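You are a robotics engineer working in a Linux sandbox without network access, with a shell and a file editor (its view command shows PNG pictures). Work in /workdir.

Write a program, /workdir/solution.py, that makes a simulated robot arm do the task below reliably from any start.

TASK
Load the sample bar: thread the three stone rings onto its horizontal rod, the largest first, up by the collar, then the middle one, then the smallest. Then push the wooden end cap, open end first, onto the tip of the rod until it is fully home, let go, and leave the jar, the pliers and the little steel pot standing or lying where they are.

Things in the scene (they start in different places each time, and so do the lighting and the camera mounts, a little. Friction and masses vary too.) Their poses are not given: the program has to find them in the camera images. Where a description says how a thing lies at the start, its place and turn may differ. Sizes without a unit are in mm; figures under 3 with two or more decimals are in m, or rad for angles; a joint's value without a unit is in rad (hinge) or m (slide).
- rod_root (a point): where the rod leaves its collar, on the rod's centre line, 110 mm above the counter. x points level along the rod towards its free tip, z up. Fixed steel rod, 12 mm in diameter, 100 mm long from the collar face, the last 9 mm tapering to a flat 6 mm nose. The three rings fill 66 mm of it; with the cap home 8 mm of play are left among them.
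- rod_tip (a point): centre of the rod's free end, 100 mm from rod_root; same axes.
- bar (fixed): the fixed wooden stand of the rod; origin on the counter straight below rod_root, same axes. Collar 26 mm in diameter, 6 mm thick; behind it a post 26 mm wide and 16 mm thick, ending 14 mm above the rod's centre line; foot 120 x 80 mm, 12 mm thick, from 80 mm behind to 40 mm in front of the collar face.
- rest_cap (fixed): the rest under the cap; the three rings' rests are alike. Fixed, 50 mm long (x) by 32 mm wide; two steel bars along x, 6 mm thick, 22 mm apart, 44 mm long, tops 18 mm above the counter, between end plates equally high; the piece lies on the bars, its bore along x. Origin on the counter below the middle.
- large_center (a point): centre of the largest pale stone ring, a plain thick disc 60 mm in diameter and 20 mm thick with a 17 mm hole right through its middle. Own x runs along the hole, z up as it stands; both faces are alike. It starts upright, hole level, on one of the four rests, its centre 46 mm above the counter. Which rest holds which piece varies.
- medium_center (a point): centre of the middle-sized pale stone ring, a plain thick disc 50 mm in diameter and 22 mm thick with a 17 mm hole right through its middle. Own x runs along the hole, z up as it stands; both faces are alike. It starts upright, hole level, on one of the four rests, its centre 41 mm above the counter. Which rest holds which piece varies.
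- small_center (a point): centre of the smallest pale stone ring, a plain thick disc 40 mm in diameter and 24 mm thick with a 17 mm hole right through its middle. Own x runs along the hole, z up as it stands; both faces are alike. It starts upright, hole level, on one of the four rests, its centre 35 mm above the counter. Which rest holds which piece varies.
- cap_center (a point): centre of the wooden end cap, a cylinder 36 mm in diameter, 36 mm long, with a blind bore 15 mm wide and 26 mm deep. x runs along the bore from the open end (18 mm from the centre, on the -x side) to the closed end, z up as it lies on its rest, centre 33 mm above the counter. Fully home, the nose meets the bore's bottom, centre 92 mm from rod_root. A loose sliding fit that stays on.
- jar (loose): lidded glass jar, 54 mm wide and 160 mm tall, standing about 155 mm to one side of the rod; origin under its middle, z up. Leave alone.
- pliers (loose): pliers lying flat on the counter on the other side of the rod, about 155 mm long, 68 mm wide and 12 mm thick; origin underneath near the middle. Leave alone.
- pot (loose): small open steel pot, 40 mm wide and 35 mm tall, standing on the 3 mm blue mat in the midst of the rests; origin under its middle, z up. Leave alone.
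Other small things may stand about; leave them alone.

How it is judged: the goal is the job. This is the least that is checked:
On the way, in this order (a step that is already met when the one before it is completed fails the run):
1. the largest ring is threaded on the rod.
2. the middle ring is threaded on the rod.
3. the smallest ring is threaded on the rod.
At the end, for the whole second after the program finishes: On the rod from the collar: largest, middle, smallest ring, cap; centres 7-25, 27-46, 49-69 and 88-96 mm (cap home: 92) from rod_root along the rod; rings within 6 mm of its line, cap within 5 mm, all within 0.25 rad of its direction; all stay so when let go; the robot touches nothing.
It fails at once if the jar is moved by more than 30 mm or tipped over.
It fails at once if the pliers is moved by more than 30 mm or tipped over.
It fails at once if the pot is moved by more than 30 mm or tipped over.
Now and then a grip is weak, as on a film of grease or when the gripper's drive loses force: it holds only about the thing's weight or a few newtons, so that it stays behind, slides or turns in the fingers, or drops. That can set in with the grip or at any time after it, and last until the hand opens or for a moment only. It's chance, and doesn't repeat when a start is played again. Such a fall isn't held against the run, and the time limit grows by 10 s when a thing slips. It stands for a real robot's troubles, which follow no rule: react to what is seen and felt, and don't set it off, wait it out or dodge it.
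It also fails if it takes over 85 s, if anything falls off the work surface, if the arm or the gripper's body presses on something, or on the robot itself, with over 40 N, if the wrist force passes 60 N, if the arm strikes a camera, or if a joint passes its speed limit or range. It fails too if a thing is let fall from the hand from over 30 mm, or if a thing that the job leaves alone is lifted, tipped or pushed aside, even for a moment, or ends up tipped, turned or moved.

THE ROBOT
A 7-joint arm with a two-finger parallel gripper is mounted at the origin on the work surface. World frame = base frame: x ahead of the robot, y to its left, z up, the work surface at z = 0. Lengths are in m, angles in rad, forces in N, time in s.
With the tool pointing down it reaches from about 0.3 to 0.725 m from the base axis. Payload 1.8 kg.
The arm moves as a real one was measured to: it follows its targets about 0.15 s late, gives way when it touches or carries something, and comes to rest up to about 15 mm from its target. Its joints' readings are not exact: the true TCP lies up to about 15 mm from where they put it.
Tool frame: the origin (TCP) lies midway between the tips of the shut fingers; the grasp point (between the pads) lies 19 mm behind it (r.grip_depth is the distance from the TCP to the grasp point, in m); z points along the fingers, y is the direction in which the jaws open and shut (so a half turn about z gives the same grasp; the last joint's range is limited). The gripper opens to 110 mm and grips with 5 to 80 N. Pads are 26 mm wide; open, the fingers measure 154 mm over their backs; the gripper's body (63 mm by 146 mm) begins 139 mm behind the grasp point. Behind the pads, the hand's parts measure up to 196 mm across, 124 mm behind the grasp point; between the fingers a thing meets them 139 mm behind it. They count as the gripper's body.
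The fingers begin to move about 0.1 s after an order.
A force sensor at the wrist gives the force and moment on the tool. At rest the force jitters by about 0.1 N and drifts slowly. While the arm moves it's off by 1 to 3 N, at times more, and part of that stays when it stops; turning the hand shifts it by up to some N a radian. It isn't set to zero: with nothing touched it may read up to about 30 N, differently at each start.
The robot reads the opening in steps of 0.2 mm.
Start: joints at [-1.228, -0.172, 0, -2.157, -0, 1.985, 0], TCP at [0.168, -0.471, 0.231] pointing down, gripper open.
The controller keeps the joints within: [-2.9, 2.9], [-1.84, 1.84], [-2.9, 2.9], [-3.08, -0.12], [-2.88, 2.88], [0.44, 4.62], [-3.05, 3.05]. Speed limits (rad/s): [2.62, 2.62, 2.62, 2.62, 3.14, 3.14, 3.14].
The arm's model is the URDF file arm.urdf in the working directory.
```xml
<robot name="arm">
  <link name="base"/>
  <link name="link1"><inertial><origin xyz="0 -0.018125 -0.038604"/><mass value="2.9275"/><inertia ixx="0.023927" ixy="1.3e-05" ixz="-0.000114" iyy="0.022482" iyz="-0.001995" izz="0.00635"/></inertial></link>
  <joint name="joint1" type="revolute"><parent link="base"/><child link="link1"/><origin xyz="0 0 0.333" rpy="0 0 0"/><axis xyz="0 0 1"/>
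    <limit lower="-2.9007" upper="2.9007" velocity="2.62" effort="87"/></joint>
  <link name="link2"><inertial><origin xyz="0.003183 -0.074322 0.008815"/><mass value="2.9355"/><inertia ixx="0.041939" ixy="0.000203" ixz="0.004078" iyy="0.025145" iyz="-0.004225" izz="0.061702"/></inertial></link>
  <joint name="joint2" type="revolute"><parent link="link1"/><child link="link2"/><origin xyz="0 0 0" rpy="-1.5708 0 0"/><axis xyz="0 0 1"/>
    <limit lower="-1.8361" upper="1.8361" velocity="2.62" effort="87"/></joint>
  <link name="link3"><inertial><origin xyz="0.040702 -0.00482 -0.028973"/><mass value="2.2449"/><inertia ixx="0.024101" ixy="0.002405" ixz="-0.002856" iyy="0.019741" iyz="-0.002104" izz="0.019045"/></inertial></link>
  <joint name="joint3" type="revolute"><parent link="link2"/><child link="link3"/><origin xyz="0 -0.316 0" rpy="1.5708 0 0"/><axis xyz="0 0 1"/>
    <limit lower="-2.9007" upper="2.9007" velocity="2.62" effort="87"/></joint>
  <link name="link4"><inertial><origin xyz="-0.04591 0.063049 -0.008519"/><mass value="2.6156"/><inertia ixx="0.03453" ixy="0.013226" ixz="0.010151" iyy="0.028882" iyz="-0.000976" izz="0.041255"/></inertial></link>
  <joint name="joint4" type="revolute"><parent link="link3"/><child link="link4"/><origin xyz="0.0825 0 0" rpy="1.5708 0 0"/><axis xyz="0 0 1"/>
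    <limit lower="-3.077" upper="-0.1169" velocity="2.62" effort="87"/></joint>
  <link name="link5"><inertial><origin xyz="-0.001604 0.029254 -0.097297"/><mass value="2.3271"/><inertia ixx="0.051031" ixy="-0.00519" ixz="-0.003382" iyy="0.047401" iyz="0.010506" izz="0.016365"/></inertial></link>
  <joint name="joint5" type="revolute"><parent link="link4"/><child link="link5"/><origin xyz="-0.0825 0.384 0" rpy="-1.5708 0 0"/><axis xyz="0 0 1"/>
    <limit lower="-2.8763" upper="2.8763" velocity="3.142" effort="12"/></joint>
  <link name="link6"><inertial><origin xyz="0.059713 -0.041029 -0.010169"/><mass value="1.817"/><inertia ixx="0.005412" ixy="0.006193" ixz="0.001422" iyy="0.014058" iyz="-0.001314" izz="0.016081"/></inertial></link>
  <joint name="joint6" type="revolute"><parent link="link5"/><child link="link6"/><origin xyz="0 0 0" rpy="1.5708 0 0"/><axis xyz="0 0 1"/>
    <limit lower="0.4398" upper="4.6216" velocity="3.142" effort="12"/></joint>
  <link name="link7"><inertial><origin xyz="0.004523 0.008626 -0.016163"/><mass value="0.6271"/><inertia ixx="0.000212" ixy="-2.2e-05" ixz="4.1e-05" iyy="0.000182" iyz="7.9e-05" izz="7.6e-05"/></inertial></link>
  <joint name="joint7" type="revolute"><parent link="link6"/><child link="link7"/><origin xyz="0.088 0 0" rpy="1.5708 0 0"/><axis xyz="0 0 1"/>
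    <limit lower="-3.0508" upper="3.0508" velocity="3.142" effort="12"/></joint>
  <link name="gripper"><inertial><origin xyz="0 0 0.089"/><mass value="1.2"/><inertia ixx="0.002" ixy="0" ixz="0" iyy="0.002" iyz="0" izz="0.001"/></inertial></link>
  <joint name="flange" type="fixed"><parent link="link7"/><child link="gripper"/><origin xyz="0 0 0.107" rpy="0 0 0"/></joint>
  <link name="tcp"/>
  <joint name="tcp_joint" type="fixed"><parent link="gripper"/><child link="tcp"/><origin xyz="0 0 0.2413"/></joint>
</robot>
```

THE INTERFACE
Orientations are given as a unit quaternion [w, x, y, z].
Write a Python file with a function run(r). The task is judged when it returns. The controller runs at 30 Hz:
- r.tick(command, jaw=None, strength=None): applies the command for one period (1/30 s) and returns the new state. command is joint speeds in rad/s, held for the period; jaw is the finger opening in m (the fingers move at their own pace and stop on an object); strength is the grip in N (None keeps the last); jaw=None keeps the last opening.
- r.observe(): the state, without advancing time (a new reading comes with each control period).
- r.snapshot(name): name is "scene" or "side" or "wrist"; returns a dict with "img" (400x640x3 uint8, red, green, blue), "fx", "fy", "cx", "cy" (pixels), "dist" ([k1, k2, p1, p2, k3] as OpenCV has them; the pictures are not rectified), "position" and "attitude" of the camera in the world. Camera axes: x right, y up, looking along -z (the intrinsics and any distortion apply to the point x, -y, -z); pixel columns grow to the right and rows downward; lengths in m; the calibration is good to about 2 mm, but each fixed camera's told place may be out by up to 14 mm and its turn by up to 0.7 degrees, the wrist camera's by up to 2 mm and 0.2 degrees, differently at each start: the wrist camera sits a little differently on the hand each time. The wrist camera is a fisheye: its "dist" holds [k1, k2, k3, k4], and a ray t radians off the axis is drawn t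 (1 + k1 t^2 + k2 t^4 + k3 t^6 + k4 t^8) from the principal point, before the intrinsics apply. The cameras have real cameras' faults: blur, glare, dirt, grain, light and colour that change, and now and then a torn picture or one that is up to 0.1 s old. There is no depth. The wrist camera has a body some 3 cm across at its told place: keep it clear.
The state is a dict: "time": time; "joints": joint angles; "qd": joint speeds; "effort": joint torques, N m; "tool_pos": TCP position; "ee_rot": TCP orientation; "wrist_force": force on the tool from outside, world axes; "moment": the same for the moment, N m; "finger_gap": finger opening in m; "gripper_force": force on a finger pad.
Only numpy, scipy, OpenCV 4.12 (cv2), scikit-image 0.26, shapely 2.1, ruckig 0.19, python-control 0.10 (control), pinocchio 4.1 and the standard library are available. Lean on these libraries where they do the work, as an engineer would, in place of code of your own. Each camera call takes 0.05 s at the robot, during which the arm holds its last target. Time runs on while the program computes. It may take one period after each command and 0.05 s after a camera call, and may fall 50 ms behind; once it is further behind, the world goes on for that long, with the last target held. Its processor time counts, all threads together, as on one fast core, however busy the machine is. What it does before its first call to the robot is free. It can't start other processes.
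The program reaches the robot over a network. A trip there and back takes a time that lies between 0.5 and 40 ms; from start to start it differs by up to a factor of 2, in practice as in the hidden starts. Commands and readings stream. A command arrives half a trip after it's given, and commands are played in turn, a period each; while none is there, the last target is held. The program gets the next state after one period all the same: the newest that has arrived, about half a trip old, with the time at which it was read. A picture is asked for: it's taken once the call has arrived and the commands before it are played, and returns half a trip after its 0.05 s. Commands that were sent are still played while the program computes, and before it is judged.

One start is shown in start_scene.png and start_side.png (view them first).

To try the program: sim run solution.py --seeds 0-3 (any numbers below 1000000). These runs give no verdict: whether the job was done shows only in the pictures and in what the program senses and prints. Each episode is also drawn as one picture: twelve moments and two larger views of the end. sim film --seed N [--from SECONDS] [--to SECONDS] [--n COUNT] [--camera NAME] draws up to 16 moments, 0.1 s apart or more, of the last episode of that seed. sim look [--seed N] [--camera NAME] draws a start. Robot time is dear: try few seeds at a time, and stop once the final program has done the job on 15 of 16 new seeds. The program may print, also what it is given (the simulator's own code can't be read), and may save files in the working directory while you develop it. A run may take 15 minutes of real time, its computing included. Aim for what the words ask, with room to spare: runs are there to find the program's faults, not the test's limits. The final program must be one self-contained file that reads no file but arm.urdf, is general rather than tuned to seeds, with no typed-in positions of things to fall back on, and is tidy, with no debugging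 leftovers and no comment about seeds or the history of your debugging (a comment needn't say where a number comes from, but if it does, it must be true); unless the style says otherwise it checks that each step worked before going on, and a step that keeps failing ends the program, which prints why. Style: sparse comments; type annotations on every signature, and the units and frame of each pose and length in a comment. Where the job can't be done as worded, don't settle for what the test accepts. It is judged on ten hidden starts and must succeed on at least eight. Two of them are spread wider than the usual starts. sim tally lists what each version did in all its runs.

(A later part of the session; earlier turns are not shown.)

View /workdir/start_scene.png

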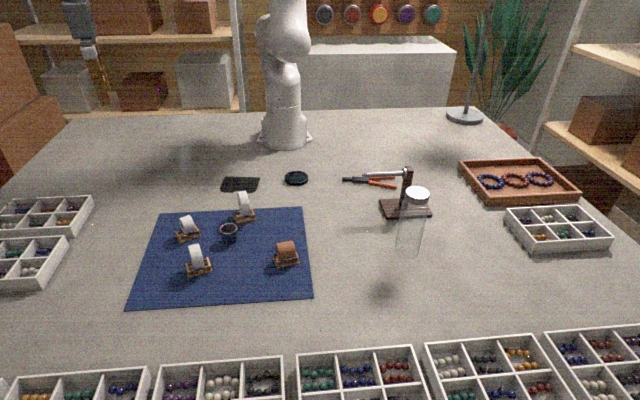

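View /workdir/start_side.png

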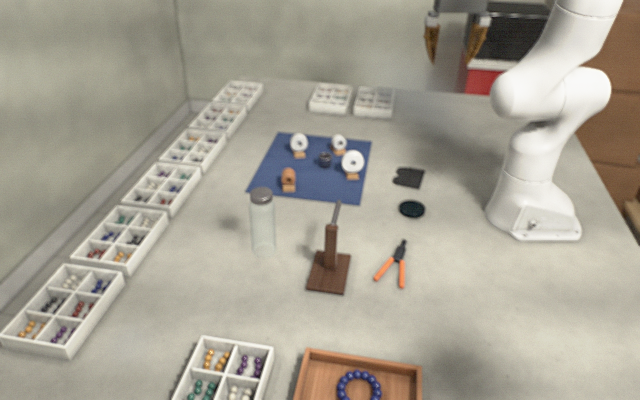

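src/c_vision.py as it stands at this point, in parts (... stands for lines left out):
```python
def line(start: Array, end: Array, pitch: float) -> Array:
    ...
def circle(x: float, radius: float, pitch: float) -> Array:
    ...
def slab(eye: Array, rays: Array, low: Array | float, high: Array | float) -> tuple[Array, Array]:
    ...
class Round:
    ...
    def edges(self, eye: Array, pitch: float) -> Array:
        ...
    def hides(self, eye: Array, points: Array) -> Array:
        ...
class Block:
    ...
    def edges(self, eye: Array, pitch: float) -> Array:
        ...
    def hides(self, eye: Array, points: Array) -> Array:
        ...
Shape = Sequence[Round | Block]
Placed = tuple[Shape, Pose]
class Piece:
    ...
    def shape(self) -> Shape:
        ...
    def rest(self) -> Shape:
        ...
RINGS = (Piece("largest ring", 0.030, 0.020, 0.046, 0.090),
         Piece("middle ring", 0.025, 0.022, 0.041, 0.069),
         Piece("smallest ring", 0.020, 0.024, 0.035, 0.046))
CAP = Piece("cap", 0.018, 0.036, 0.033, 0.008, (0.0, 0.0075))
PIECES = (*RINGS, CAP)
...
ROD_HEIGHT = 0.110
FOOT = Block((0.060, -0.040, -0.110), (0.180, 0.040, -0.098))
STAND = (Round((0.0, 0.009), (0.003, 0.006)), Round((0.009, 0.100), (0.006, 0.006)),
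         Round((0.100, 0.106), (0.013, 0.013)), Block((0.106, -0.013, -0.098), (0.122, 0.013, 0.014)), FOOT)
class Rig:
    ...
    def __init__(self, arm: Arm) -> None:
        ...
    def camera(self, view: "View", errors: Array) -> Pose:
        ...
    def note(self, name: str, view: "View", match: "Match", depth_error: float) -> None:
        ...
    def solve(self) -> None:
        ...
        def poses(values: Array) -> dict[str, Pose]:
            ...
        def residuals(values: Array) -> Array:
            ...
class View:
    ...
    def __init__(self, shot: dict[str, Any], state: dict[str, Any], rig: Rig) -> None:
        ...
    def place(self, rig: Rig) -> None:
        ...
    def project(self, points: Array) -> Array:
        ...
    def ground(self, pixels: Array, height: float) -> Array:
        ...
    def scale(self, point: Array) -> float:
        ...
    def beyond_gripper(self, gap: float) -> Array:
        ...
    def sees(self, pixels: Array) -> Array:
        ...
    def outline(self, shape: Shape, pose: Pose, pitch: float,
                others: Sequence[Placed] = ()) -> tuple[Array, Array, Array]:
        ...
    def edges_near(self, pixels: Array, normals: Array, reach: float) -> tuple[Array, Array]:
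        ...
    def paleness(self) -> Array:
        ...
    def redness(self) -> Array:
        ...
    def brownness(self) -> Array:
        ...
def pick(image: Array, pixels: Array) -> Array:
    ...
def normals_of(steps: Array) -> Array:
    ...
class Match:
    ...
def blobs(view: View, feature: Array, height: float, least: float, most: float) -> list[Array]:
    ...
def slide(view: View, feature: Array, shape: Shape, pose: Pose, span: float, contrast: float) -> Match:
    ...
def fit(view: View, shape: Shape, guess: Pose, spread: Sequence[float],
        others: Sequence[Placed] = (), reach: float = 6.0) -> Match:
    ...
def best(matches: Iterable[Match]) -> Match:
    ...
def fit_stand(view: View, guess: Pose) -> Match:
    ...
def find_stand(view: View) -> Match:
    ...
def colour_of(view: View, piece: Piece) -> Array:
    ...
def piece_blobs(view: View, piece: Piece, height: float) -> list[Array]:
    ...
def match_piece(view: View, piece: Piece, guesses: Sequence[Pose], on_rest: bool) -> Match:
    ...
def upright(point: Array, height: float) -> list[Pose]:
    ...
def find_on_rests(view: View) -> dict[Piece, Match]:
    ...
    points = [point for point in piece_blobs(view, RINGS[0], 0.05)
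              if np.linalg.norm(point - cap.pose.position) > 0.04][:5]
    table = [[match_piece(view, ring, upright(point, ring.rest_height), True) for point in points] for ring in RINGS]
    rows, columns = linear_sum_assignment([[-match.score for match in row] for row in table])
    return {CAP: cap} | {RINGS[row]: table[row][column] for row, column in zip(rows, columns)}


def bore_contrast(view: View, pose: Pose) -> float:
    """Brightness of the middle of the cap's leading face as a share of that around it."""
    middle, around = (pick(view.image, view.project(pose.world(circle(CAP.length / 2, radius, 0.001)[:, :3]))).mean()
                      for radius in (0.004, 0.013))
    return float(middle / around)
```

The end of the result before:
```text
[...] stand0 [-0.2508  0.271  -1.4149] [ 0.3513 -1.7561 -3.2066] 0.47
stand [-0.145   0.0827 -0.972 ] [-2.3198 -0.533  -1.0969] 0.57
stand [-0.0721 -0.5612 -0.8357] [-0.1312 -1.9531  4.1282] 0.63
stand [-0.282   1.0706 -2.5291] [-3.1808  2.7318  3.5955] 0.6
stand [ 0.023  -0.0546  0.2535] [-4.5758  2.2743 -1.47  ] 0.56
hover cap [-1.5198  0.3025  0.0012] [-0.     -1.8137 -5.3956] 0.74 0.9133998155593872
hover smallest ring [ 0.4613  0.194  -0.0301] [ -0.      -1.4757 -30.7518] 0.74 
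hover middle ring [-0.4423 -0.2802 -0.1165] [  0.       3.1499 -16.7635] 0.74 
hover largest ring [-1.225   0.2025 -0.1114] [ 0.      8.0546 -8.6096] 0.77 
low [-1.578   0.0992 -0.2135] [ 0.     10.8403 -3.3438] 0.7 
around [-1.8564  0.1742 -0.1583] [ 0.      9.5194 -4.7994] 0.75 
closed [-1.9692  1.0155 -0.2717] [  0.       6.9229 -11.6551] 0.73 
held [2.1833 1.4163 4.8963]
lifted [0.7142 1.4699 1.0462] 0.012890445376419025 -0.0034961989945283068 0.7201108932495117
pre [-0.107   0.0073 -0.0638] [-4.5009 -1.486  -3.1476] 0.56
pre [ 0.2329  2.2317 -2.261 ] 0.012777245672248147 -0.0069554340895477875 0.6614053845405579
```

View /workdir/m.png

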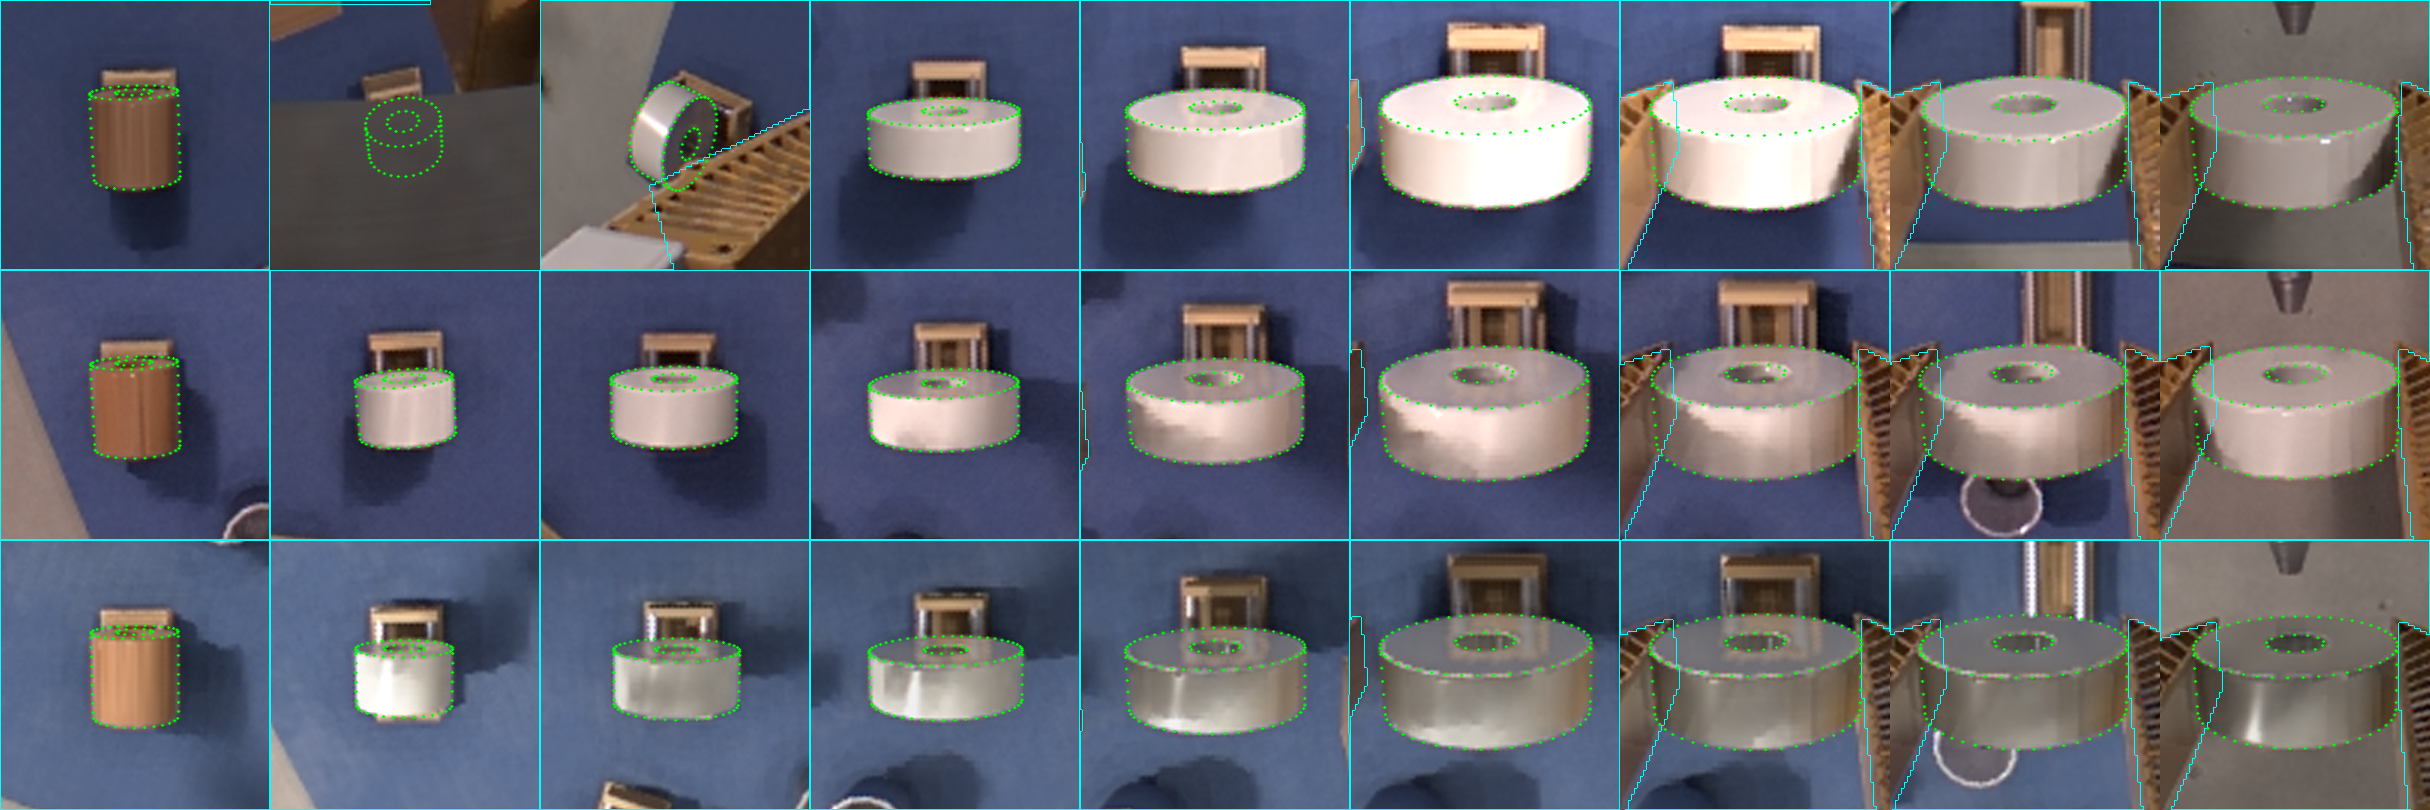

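```bash
cd /workdir; python3 - <<'E'
v=open('src/c_vision.py').read()
i=v.index('def bore_contrast')
v=v[:i]+'''def bore_contrast(view: View, pose: Pose) -> float:
    """Brightness of the middle of the cap's leading face as a share of that beside it."""
    shade = view.image.sum(axis=2)
    across = view.hand.rotation[:, 1] - pose.axis * (view.hand.rotation[:, 1] @ pose.axis)
    middle, beside = (pick(shade, view.project(pose.world([CAP.length / 2, 0, 0]) + np.outer(places, across))).mean()
                      for places in (np.linspace(-0.005, 0.005, 7), [-0.014, -0.012, 0.012, 0.014]))
    return float(middle / beside)


'''
open('src/c_vision.py','w').write(v)
E
cat > src/d_job.py <<'E'
GRIP = 40.0  # N
JAW_MARGIN = 0.026  # m, opening beyond a piece's diameter
TRAVEL_HEIGHT = 0.13  # m, of the grasp point: a carried piece clears those on the rests
LOOK_HEIGHT = 0.22  # m, of the grasp point: the fingers clear the jar
TIME_LIMIT = 85.0  # s
SEEN = 0.42  # least score of a match that is believed


class Slip(Exception):
    """The piece is not, or no longer, in the hand."""


def hand_pose(frame: Pose, x: float, y: float, z: float) -> Array:
    """Hand pose (m, rad, world) pointing down, offset from a frame along its heading, sideways and up."""
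    return np.r_[frame.position + turn(frame.yaw) @ [x, y, z], frame.yaw, 0.0]


def raised(pose: Array, height: float) -> Array:
    """A hand pose at no less than this height (m, world)."""
    return np.r_[pose[:2], max(pose[2], height), pose[3:]]


def backed(pose: Array, distance: float) -> Array:
    """A hand pose drawn back along the fingers by distance (m)."""
    return np.r_[pose[:3] + distance * turn(*pose[3:])[:, 2], pose[3:]]


class Job:
    def __init__(self, robot: Any) -> None:
        self.robot = robot
        self.arm = Arm(robot)
        self.rig = Rig(self.arm)
        self.threaded: dict[Piece, Pose] = {}

    @property
    def stand(self) -> Pose:
        return self.rig.things["stand"]

    def look(self, tolerance: float = 0.004) -> View:
        """A wrist picture, taken at rest within tolerance (m) of the hand's pose."""
        self.arm.settle(tolerance)
        return View(self.robot.snapshot("wrist"), self.arm.state, self.rig)

    def register(self, name: str, pose: Pose, height: float) -> None:
        self.rig.things[name] = Pose(np.r_[pose.position[:2], height], turn(pose.yaw))

    def survey(self) -> None:
        """Finds the pieces in the right half of the arm's reach and the stand in the left."""
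        for shift in ((0, 0), (-0.05, 0.05), (0.06, -0.05), (0, 0.12)):
            self.arm.move(np.r_[np.add((0.53, -0.27), shift), LOOK_HEIGHT, np.pi / 2, 0.12], speed=0.7)
            view = self.look()
            found = find_on_rests(view)
            print("found",[(p.name,round(m.score,2),m.pose.position.round(3),round(m.pose.yaw,2)) for p,m in found.items()]) #DBG
            if len(found) == len(PIECES) and min(match.score for match in found.values()) > SEEN:
                break
        else:
            raise Failure("the four pieces are not all to be seen on their rests")
        for piece, match in found.items():
            self.register(piece.name, Pose(match.pose.position, turn(match.pose.yaw % np.pi)), piece.rest_height)
            self.measure_on_rest(piece, view)

        for shift in ((0, 0), (0.06, 0.06), (-0.07, 0.03), (0, -0.08)):
            self.arm.move(np.r_[np.add((0.52, 0.12), shift), LOOK_HEIGHT, np.pi / 2, 0.0], speed=0.6)
            view = self.look()
            match = find_stand(view)
            print("stand",round(match.score,2),match.pose.position.round(3),round(match.pose.yaw,2)) #DBG
            if match.score > SEEN:
                break
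        else:
            raise Failure("the stand is not to be seen")
        self.register("stand", match.pose, ROD_HEIGHT)
        self.rig.note("stand", view, match, 0.005)
        for offset in ((0.03, 0.075, 0.09), (0.0, -0.06, 0.09), (-0.04, 0.0, 0.02)):
            self.arm.move(hand_pose(self.stand, *offset))
            view = self.look()
            match = fit_stand(view, self.stand)
            if match.score > SEEN:
                self.rig.note("stand", view, match, 0.004)
                self.rig.solve()
            print(" cal",round(match.score,2),(self.rig.errors*1e3).round(1)) #DBG
        if sum(name == "stand" for name, *_ in self.rig.sightings) < 3:
            raise Failure("the stand cannot be measured")

    def measure_on_rest(self, piece: Piece, view: View) -> Match:
        match = fit(view, piece.shape, self.rig.things[piece.name], [0.004, 0.004, 0.002, 1e-4, 0.02, 0.08])
        if match.score > SEEN:
            self.rig.note(piece.name, view, match, 0.008)
        return match

    def reachable(self, pose: Array) -> Array:
        """The same hand pose, its yaw counted from the arm's bearing as the last joint needs it."""
        bearing = np.arctan2(pose[1], pose[0])
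        return np.r_[pose[:3], bearing + wrap(pose[3] - bearing), pose[4]]

    def travel(self, goal: Array, height: float = TRAVEL_HEIGHT) -> None:
        """Moves to a hand pose by way of this height (m)."""
        goal = self.reachable(goal)
        way = [raised(pose, height) for pose in (self.arm.pose, goal) if pose[2] < height - 0.005]
        self.arm.move(*way, goal)

    def take_from_rest(self, piece: Piece) -> Pose:
        """Grips a piece on its rest; returns its pose in the hand's frame."""
        self.arm.jaw = 2 * piece.radius + JAW_MARGIN
        for _ in range(4):
            self.travel(hand_pose(self.rig.things[piece.name], 0, 0, 0.05))
            view = self.look()
            match = self.measure_on_rest(piece, view)
            print(" hover",round(match.score,2),(self.rig.things[piece.name].relative(match.pose).position*1e3).round(1)) #DBG
            if match.score < SEEN:
                continue
            self.rig.solve()
            view.place(self.rig)
            pose = fit(view, piece.shape, self.rig.things[piece.name], [0.002, 0.002, 1e-4, 1e-4, 1e-3, 0.05], reach=3).pose
            self.descend(hand_pose(pose, 0, 0, 0))
            if piece is CAP:
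                view = self.look()
                print(" bore",bore_contrast(view, fit(view, CAP.shape, pose, [0.002, 0.002, 1e-4, 1e-4, 1e-3, 0.05], reach=3).pose)) #DBG
            return self.grip(piece, pose)
        raise Slip(f"the {piece.name} is not on its rest")

    def descend(self, grasp: Array) -> None:
        """Lowers the open hand around a piece; stops if it meets something."""
        zero = self.arm.force()
        if not self.arm.move(self.reachable(grasp), speed=0.15, stop=lambda: np.linalg.norm(self.arm.force() - zero) > 7):
            self.arm.move(backed(self.arm.pose, 0.05), speed=0.2)
            raise Slip("the fingers met something")
        self.arm.settle(0.001)

    def grip(self, piece: Piece, pose: Pose) -> Pose:
        """Shuts the hand on a piece at a world pose; returns its pose in the hand's frame."""
        self.arm.jaw, self.arm.strength = 0.0, GRIP
        self.arm.hold(0.4, learn=False)
        print(" grip",self.arm.state["finger_gap"],self.arm.state["gripper_force"]) #DBG
        if self.lost(piece):
            raise Slip(f"the fingers missed the {piece.name}")
        held = self.arm.hand().relative(pose)
        return Pose(held.position * [1, 0, 1], turn(0.0, np.arctan2(-held.axis[2], held.axis[0])))

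    def lost(self, piece: Piece) -> bool:
        return self.arm.state["finger_gap"] < 2 * piece.radius - 0.014

    def carry(self, piece: Piece, *poses: Array, speed: float = 0.35) -> None:
        if not self.arm.move(*poses, speed=speed, stop=lambda: self.lost(piece)):
            raise Slip(f"the {piece.name} slipped out of the hand")

    def presenting(self, held: Pose, depth: float, side: float = 0.0, lift: float = 0.0) -> Array:
        """Hand pose that puts a held piece's centre at these coordinates (m) in the stand's frame."""
        yaw, pitch = self.stand.yaw, -held.pitch
        return np.r_[self.stand.world([depth, side, lift]) - turn(yaw, pitch) @ held.position, yaw, pitch]

    def measure_held(self, piece: Piece, held: Pose, view: View) -> Pose | None:
        """Updates a piece's pose in the hand's frame from a picture; None if it is not seen there."""
        spread = [0.004, 0.002, 0.004, 1e-4, 0.15, 0.02]
        match = fit(view, piece.shape, view.hand.compose(held), spread)
        if match.score < 0.55:
            match = best([match] + [fit(view, piece.shape, view.hand.compose(Pose(held.position + [x, 0, z], turn(0, held.pitch + pitch))), spread)
                                    for x, z in ((0, 0), (0, -0.012), (-0.01, 0)) for pitch in (-0.5, -0.2, 0.2, 0.5)])
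        seen = view.hand.relative(match.pose)
        print(" held",round(match.score,2),(held.position*1e3).round(1),(seen.position*1e3).round(1),round(seen.pitch,3)) #DBG
        if match.score < SEEN:
            return None
        # A picture tells the direction of the piece well and its distance poorly.
        ray = seen.position - view.mount.position
        noise = 0.0003**2 * np.eye(3) + 0.004**2 * np.outer(ray, ray) / (ray @ ray)
        change = seen.position - held.position
        prior = np.diag([0.0007, 0.002, 0.0005])**2
        if change @ np.linalg.solve(prior + noise, change) > 9:
            print("  moved") #DBG
            prior = np.diag([0.005, 0.002, 0.008])**2
        pitch = seen.pitch if abs(seen.pitch - held.pitch) > 0.05 else held.pitch
        return Pose(held.position + prior @ np.linalg.solve(prior + noise, change), turn(0.0, pitch))

    def others(self, piece: Piece | None = None) -> list[Placed]:
        return [(other.shape, pose) for other, pose in self.threaded.items() if other is not piece]

    def depth(self, held: Pose) -> float:
        """How far (m) a held piece's centre is past the rod's tip."""
        return float(self.stand.local(self.arm.hand().world(held.position))[0])

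    def push(self, piece: Piece, held: Pose, goal: float, side: float, lift: float) -> float:
        """Slides a held piece along the rod, yielding sideways, until it is stopped or at depth goal (m)."""
        zero = self.arm.force(5)
        place = np.array([self.depth(held), side, lift])  # m, stand's frame
        speed = 0.0
        peak=np.zeros(3) #DBG
        while place[0] < goal:
            force = (self.arm.force() - zero) @ self.stand.rotation
            peak=np.maximum(peak,abs(force)) #DBG
            if self.lost(piece):
                raise Slip(f"the {piece.name} slipped out of the hand")
            if force[0] < -5 or np.linalg.norm(force) > 12:
                break
            entering = place[0] + piece.length / 2 < 0.012
            wanted = 0.03 if entering or piece is CAP else min(0.08, 0.02 + 3 * (goal - place[0]))
            speed += np.clip(wanted - speed, -0.3 * DT, 0.3 * DT)
            place += DT * np.r_[speed, 0.004 * (force[1:] - np.clip(force[1:], -1.2, 1.2))]
            self.arm.step(self.presenting(held, *place), learn=np.linalg.norm(force) < 1.5)
        self.arm.hold(0.1, learn=False)
        reached = self.depth(held)
        print(" push",round(reached*1e3,1),(place*1e3).round(1),"peak",peak.round(1),"at",(self.stand.local(self.arm.hand().world(held.position))*1e3).round(1)) #DBG
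        self.arm.move(self.presenting(held, reached, *place[1:]), speed=0.1)
        return reached

    def goal(self, piece: Piece) -> float:
        """Depth (m) to push to: short of where the pads, wider than a ring, meet the one before."""
        if piece is CAP:
            return CAP.home + 0.02
        if not self.threaded:
            return piece.home - 0.001
        before, pose = list(self.threaded.items())[-1]
        return max(piece.home - 0.004, self.stand.local(pose.position)[0] - before.length / 2 - 0.0135)

    def thread(self, piece: Piece, held: Pose) -> Pose:
        """Brings a held piece onto the rod; returns its pose in the hand's frame."""
        ready = -piece.length / 2 - 0.016
        start = raised(backed(self.arm.pose, 0.02), TRAVEL_HEIGHT)
        lane = self.presenting(held, min(ready - 0.03, max(-0.11, self.stand.local(start[:3])[0])), 0, 0.02)
        self.carry(piece, start, lane, self.presenting(held, ready))
        for lift in (0.0, 0.0, 0.004, -0.004, 0.008, -0.008):
            view = self.look(0.002)
            seen = self.measure_held(piece, held, view)
            if self.lost(piece):
                raise Slip(f"the {piece.name} slipped out of the hand")
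            held = seen or held
            covers = [*self.others(), (piece.shape, view.hand.compose(held))]
            rod = fit(view, STAND, self.stand, [0.001, 0.002, 1e-4, 0.003, 0.002, 0.004], covers, reach=4)
            side = self.stand.local(rod.pose.position)[1] if rod.score > SEEN else 0.0
            print(" rod",round(rod.score,2),(self.stand.local(rod.pose.position)*1e3).round(1)) #DBG
            self.carry(piece, self.presenting(held, ready + 0.009, side, lift), speed=0.1)
            self.arm.settle(0.0008, 0.4)
            if self.push(piece, held, self.goal(piece), side, lift) + piece.length / 2 > 0.016:
                held = self.measure_held(piece, held, self.look()) or held
                if self.depth(held) + piece.length / 2 > 0.016:
                    return held
            print(f"the {piece.name} did not go onto the rod")
            self.carry(piece, self.presenting(held, ready), speed=0.1)
        raise Failure(f"the {piece.name} will not go onto the rod")

    def release(self, piece: Piece) -> None:
        self.arm.jaw = 2 * piece.radius + JAW_MARGIN
        self.arm.hold(0.3, learn=False)

    def find_on_rod(self, piece: Piece, depths: Iterable[float]) -> Match:
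        """Looks for a piece that hangs on the rod near one of the depths (m)."""
        view = self.look()
        sag = max(piece.holes) - 0.006
        return best(fit(view, piece.shape, self.stand.shifted(depth, 0, -sag), [0.003, 0.001, 3e-4, 1e-4, 0.05, 0.05],
                        self.others(piece), reach=4) for depth in depths)

    def load(self, piece: Piece) -> None:
        held = self.thread(piece, self.take_from_rest(piece))
        depth = self.depth(held)
        self.release(piece)
        self.arm.move(backed(self.arm.pose, 0.055), speed=0.3)
        match = self.find_on_rod(piece, [depth])
        print(piece.name,"on rod",round(match.score,2),(self.stand.local(match.pose.position)*1e3).round(1),round(match.pose.pitch,2),"t",self.arm.state["time"]) #DBG
        self.threaded[piece] = match.pose


def run(r: Any) -> None:
    job = Job(r)
    try:
        job.survey()
        for piece in PIECES:
            job.load(piece)
    except (Failure,Slip) as failure:
        print(f"Stopped: {failure}")
E
cat > src/e_dev.py <<'E'

import pickle as _pk, time as _tm, sys as _sys
_run=run
class _Rec:
    def __init__(s,r): s.r=r; s.grip_depth=r.grip_depth; s.log=[]; s.shots=[]; s.job=None; s.last=None
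    def observe(s): s.last=s.r.observe(); return s.last
    def tick(s,c,j=None,k=None):
        if 'inject' in globals(): j,k=inject(s,j,k)
        s.last=s.r.tick(c,j,k); s.log.append((s.job.arm.pose.copy(),j,s.last,s.job.arm.offsets)); return s.last
    def snapshot(s,n):
        d=s.r.snapshot(n); d['state']=s.last; d['tag']=_sys._getframe(2).f_code.co_name; d['errors']=s.job.rig.errors.copy(); d['things']={k:(p.position,p.rotation) for k,p in s.job.rig.things.items()}; d['fits']=[]; s.shots.append(d); return d
_init=Job.__init__
def _i(s,r): r.job=s; _init(s,r)
Job.__init__=_i
_fit=fit
def fit(view,shape,guess,spread,others=(),reach=6.0):
    m=_fit(view,shape,guess,spread,others,reach); p=view.camera.relative(m.pose)
    kind='stand' if shape is STAND else next((i for i,x in enumerate(PIECES) if x.shape[0]==shape[0]),None)
    if _rec.shots: _rec.shots[-1]['fits'].append((kind,p.position,p.rotation,m.score))
    return m
def run(r):
    global _rec
    _rec=_Rec(r); name=f'{_tm.time_ns()%10**14//10**5}'; print('log',name)
    try: _run(_rec)
    finally: _pk.dump((_rec.log,_rec.shots),open(f'data/r_{name}.pkl','wb'))
E
cat > build.sh <<'E'
cat src/a_head.py src/b_arm.py src/c_vision.py src/d_job.py > /tmp/all.py
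cat /tmp/all.py src/e_dev.py > devsol.py
grep -v '#DBG' /tmp/all.py > solution.py
E
sh build.sh; sim run devsol.py --seeds 0,3,6,7 || sim run devsol.py --seeds 6-9
```

```text
seed 0: ran (54.4 s, 1.42 s of it while the program computed)
  peaks (forces smoothed over 0.04 s; joint_speed as a share of its limit): {'wrist_N': 8.33, 'joint_speed': 0.74}
  printed:
    log 167943652
    found [('cap', 0.72, array([ 0.575, -0.052,  0.031]), 1.66), ('largest ring', 0.88, array([ 0.453, -0.177,  0.043]), 2.05), ('middle ring', 0.91, array([ 0.64 , -0.253,  0.042]), 1.12), ('smallest ring', 0.8, array([ 0.642, -0.1  ,  0.035]), 0.84)]
    stand 0.58 [0.613 0.093 0.117] 1.16
     cal 0.73 [-1.8  2.5 -2.4 -1.1  8.8 -0.6 -4.5  0.3 -0.1  0.   2.9 -0.9 -1.1]
     cal 0.6 [  0.    2.6  -6.7  -7.4  28.8   0.1 -11.1   0.5  -0.2  -0.    0.3   0.4
      -0.2]
     cal 0.63 [ -0.    3.4  -4.4  -5.6  29.7  -1.1 -11.2   0.5  -0.3   0.1   0.6   0.3
      -0.3]
     hover 0.68 [-3.7  0.1 -1.8]
     grip 0.057221999999999995 46.006660919065325
     held 0.62 [ 0.1 -0.   0.4] [-0.7 -1.3 -3.4] 0.02
     rod 0.58 [-1.1  0.3 -0. ]
     push 88.5 [89.5  0.3  0. ] peak [1.  0.6 0.7] at [88.5  0.4 -0.4]
     held 0.56 [ 0.5 -1.6  0.3] [-0.5 -1.7 -2.9] 0.018
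    largest ring on rod 0.5 [89.1 -0.1 -2.6] 0.02 t 20.5833
     hover 0.71 [-2.6  0.8 -2.4]
     grip 0.047311 39.0547578947735
     held 0.56 [-0.1 -0.   0.2] [-2.9 -0.8 -6.1] 0.016
     rod 0.53 [-0.8  0.4 -0.1]
     push 65.9 [65.1  0.4  0. ] peak [0.8 0.4 0.5] at [65.9  0.8 -0.3]
     held 0.51 [-0.5 -1.3  0.2] [-6.8 -0.6 -2.8] 0.279
      moved
    middle ring on rod 0.57 [67.   0.4 -2.5] 0.01 t 32.3583
     hover 0.72 [-0.4  0.8 -2. ]
     grip 0.037025999999999996 40.20506625721673
     held 0.53 [ 0.5 -0.   0. ] [-2.7  0.3 -3.4] 0.047
     rod 0.48 [-1.4  0.4 -0. ]
     push 43.2 [42.5  0.4  0. ] peak [0.9 0.6 0.5] at [43.2  0.3 -0.2]
     held 0.59 [-1.  -0.   0.3] [-7.9  0.4 -4.2] 0.347
      moved
    smallest ring on rod 0.6 [44.   0.3 -2.5] 0.01 t 42.7417
     hover 0.63 [ 3.5 -0.7  0.8]
     bore 0.6145970821380615
     grip 0.032351 39.998544248810504
     held 0.64 [-0.4  0.   0.3] [-4.4  0.9 -5.3] 0.036
     rod 0.51 [-0.6  0.3 -0. ]
     push 7.9 [14.2  0.3  0. ] peak [5.2 0.6 1.5] at [ 7.9  0.3 -0.3]
     held 0.65 [-1.9  0.4  0.4] [0.7 1.1 8.4] 0.278
    cap on rod 0.55 [ 6.6 -0.2 -1.5] 0.04 t 53.0
seed 3: ran (55.78 s, 1.37 s of it while the program computed)
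  peaks (forces smoothed over 0.04 s; joint_speed as a share of its limit): {'wrist_N': 9.88, 'joint_speed': 0.45}
  printed:
    log 167943664
    found [('cap', 0.67, array([ 0.529, -0.121,  0.033]), 0.91), ('largest ring', 0.87, array([ 0.513, -0.236,  0.045]), 1.54), ('middle ring', 0.75, array([ 0.46 , -0.03 ,  0.039]), 1.81), ('smallest ring', 0.83, array([ 0.626, -0.181,  0.034]), 2.19)]
    stand 0.6 [0.499 0.163 0.112] 1.63
     cal 0.61 [-0.   0.8  5.7  0.3 26.8 -8.1  8.8 -0.   0.  -0.1  0.2 -0.2  0.1]
     cal 0.65 [ 0.  -1.8  5.6 -8.4 28.1 -5.6 -1.  -0.1  0.1  0.   0.4  0.1  0. ]
     cal 0.61 [ -0.   -2.9   7.3 -11.   27.8  -3.9  -2.5  -0.1   0.1  -0.1   0.5   0.1
      -0. ]
     hover 0.82 [-1.4  0.6 -1.1]
     grip 0.057221999999999995 39.818335668350926
     held 0.67 [0. 0. 0.] [-1.8  1.6 -3.4] 0.01
     rod 0.59 [-0.7  0.  -0. ]
     push 87.7 [89.4  0.   0. ] peak [2.1 0.4 0.8] at [87.7  0.2 -0.2]
     held 0.63 [-0.4  1.2  0. ] [-1.2  1.7 -2.3] 0.01
    largest ring on rod 0.63 [88.1  0.4 -2.5] 0.02 t 21.4917
     hover 0.75 [-3.3  2.6 -2.5]
     grip 0.047311 41.15202128261444
     held 0.63 [-0.   0.   0.3] [-2.5  1.9 -6.6] 0.019
     rod 0.6 [-1.1  0.1 -0. ]
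     push 66.3 [66.6  0.1  0. ] peak [0.9 0.3 0.5] at [66.3  0.1 -0. ]
     held 0.56 [0.  1.2 0.1] [-8.6  2.2 -4.8] 0.328
      moved
    middle ring on rod 0.46 [62.5  0.4 -2.5] 0.11 t 31.6083
     hover 0.73 [-0.5  0.3 -1.4]
     grip 0.037025999999999996 39.878439852400334
     held 0.59 [0.  0.  0.7] [-2.1  2.1 -4.6] 0.02
     rod 0.62 [-1.1  0.  -0. ]
     push 43.9 [42.4  0.   0. ] peak [0.7 0.6 0.4] at [43.9 -0.1  0. ]
     held 0.62 [-0.1  1.6  0.6] [-7.   2.5 -5.6] 0.283
      moved
    smallest ring on rod 0.56 [44.7  0.1 -2.5] 0.01 t 43.4167
     hover 0.61 [-0.3  1.  -2.2]
     bore 0.715234100818634
     grip 0.032351 40.00080815832007
     held 0.62 [-0.2  0.   0.2] [-3.   0.6 -5.1] 0.024
     rod 0.59 [-1.4 -0.1 -0. ]
     push 7.6 [14.2 -0.1  0. ] peak [5.6 0.5 1.5] at [ 7.6 -0.3 -0.1]
     held 0.59 [-0.8  0.1  0.2] [-3.4  0.7 -5.6] 0.037
    cap on rod 0.62 [ 5.5  0.1 -1.6] -0.06 t 54.4167
seed 6: ran (58.8 s, 1.34 s of it while the program computed)
  peaks (forces smoothed over 0.04 s; joint_speed as a share of its limit): {'wrist_N': 7.87, 'joint_speed': 0.5}
  printed:
    log 167943655
    found [('cap', 0.75, array([ 0.512, -0.037,  0.033]), 1.33), ('largest ring', 0.9, array([ 0.58 , -0.098,  0.045]), 1.25), ('middle ring', 0.91, array([ 0.641, -0.3  ,  0.04 ]), 2.04), ('smallest ring', 0.93, array([ 0.5  , -0.222,  0.035]), 2.31)]
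    stand 0.55 [0.547 0.249 0.104] 1.47
     cal 0.58 [-0.   9.2  3.5  5.4 22.3 -3.1 -7.9 -0.1  0.  -0.   0.2 -0.3 -0.2]
     cal 0.56 [ 0.   3.3 -5.7 -6.8 19.8  6.7 -5.5 -0.1 -0.1  0.   0.7  0.1 -0.1]
     cal 0.48 [ -0.    7.3 -22.   -2.1  26.5   6.  -10.5  -0.   -0.2  -0.1   0.    0.1
      -0.1]
     hover 0.77 [-1.2  0.9 -0.4]
     grip 0.057221999999999995 42.52563050773915
     held 0.62 [0.1 0.  0.3] [-2.2  1.1 -4. ] 0.005
     rod 0.5 [-2.6  1.8 -0. ]
     push 87.2 [89.4  1.8  0. ] peak [2.  0.5 0.6] at [87.2  2.1 -0.7]
     held 0.48 [-0.5  0.7  0.3] [-1.7  1.1 -2.5] 0.017
    largest ring on rod 0.54 [87.9 -0.  -2.5] 0.01 t 21.0917
     hover 0.77 [-0.1  2.8 -2.2]
     grip 0.047311 42.240419794397894
     held 0.69 [0.2 0.  0.5] [-1.6  1.5 -4.7] 0.023
     rod 0.49 [-2.3  1.6 -0. ]
     push 65.7 [65.2  1.6  0. ] peak [0.8 0.6 0.6] at [65.7  1.4 -0.3]
     held 0.44 [0.3 1.  0.4] [-0.3  1.3 -3.2] -0.013
    middle ring on rod 0.66 [67.3  0.6 -2.5] -0.02 t 34.5083
     hover 0.78 [-0.9  0.1 -2. ]
     grip 0.037025999999999996 39.88966864388203
     held 0.7 [0.3 0.  0.3] [-1.   0.8 -3.8] 0.02
     rod 0.43 [-2.2  1.6 -0. ]
     push 43.2 [42.4  1.6  0. ] peak [1.  0.5 0.2] at [43.2  1.1  0. ]
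     held 0.58 [0.4 0.4 0.2] [-7.6  2.  -3.3] 0.334
      moved
    smallest ring on rod 0.45 [38.7  0.7 -2.5] 0.01 t 46.75
     hover 0.58 [ 2.2  0.3 -0. ]
     bore 0.8069755434989929
     grip 0.032351 40.00049623651989
     held 0.64 [-0.2 -0.   0.3] [-2.7  0.6 -3.6] 0.04
     rod 0.41 [-2.2  1.6 -0. ]
     push 5.9 [11.4  0.3  0.6] peak [5.3 2.9 3.3] at [5.9 0.6 0.1]
     held 0.61 [-1.   0.2  0.4] [-3.2  0.6 -4.2] 0.041
    cap on rod 0.65 [ 4.8  0.8 -1.6] -0.09 t 57.4417
seed 7: ran (58.17 s, 1.4 s of it while the program computed)
  peaks (forces smoothed over 0.04 s; joint_speed as a share of its limit): {'wrist_N': 8.71, 'joint_speed': 0.71}
  printed:
    log 167943653
    found [('cap', 0.68, array([ 0.651, -0.145,  0.032]), 2.42), ('largest ring', 0.66, array([ 0.562, -0.023,  0.043]), 2.14), ('middle ring', 0.9, array([ 0.553, -0.163,  0.039]), 1.56), ('smallest ring', 0.83, array([ 0.633, -0.305,  0.035]), 1.48)]
    stand 0.63 [0.448 0.124 0.112] 1.33
     cal 0.57 [-0.   3.3 -0.6 -2.  29.3 -3.7 -2.9 -0.1  0.1  0.   0.3 -0.2 -0.1]
     cal 0.63 [ 0.   5.  -0.4 -0.7 31.7 -4.8 -6.8  0.2 -0.   0.1  0.5  0.1 -0.2]
     cal 0.63 [ 0.   1.8 -1.1 -5.7 31.8 -4.2 -9.9  0.2  0.1 -0.2  0.9  0.  -0.2]
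     hover 0.77 [-3.   2.4 -1.4]
     grip 0.057221999999999995 46.63515047170222
     held 0.58 [0.4 0.  0.3] [-1.5  1.2 -4.4] 0.011
     rod 0.6 [-0.8  0.1 -0. ]
     push 89.0 [89.5  0.1  0. ] peak [0.8 0.4 0.5] at [89.   0.1 -0.5]
     held 0.56 [0.2 0.8 0.2] [-1.2  1.3 -3.2] 0.009
    largest ring on rod 0.5 [89.3  0.3 -2.6] 0.02 t 20.7917
     hover 0.74 [-1.5  1.1 -3. ]
     grip 0.047311 39.55282323790016
     held 0.6 [-0.4  0.   0.1] [-3.3  2.  -6.5] 0.011
     rod 0.54 [-0.9 -0.  -0. ]
     push 65.9 [65.1 -0.   0. ] peak [1.2 0.3 0.4] at [65.9  0.1 -0.2]
     held 0.59 [-0.8  1.3  0. ] [-8.3  2.4 -1.9] 0.346
      moved
    middle ring on rod 0.18 [59.  -0.1 -2.5] -0.02 t 32.3083
     hover 0.72 [-1.2  0.9 -2.5]
     grip 0.037025999999999996 39.44152354482526
     held 0.59 [0.1 0.  0.5] [-2.3  0.8 -3.9] 0.026
     rod 0.61 [-1.3 -0.1 -0. ]
     push 43.9 [42.5 -0.1  0. ] peak [1.1 0.5 0.4] at [43.9 -0.2 -0.2]
     held 0.65 [-0.5  0.4  0.5] [-7.5  3.  -3.6] 0.339
      moved
    smallest ring on rod 0.6 [44.3  0.4 -2.5] 0.01 t 44.9833
     hover 0.62 [-0.9  1.1 -3.4]
     bore 0.6051051616668701
     grip 0.032725 16.504714161718503
     held 0.55 [0.1 0.  0.3] [-3.6  0.9 -5.2] 0.022
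     rod 0.55 [-1.2 -0.1 -0. ]
     push 9.6 [15.3 -0.1  0.1] peak [5.7 0.5 2.7] at [ 9.6 -0.5  0.2]
     held 0.65 [-1.2  0.3  0.4] [ 0.1 -0.1  8.2] 0.277
    cap on rod 0.55 [ 6.8 -0.2 -1.6] -0.07 t 56.8167
seed 0 drawn, picture: /workdir/pics/film_11_0.png
seed 3 drawn, picture: /workdir/pics/film_11_3.png
seed 6 drawn, picture: /workdir/pics/film_11_6.png
seed 7 drawn, picture: /workdir/pics/film_11_7.png
4 run
```

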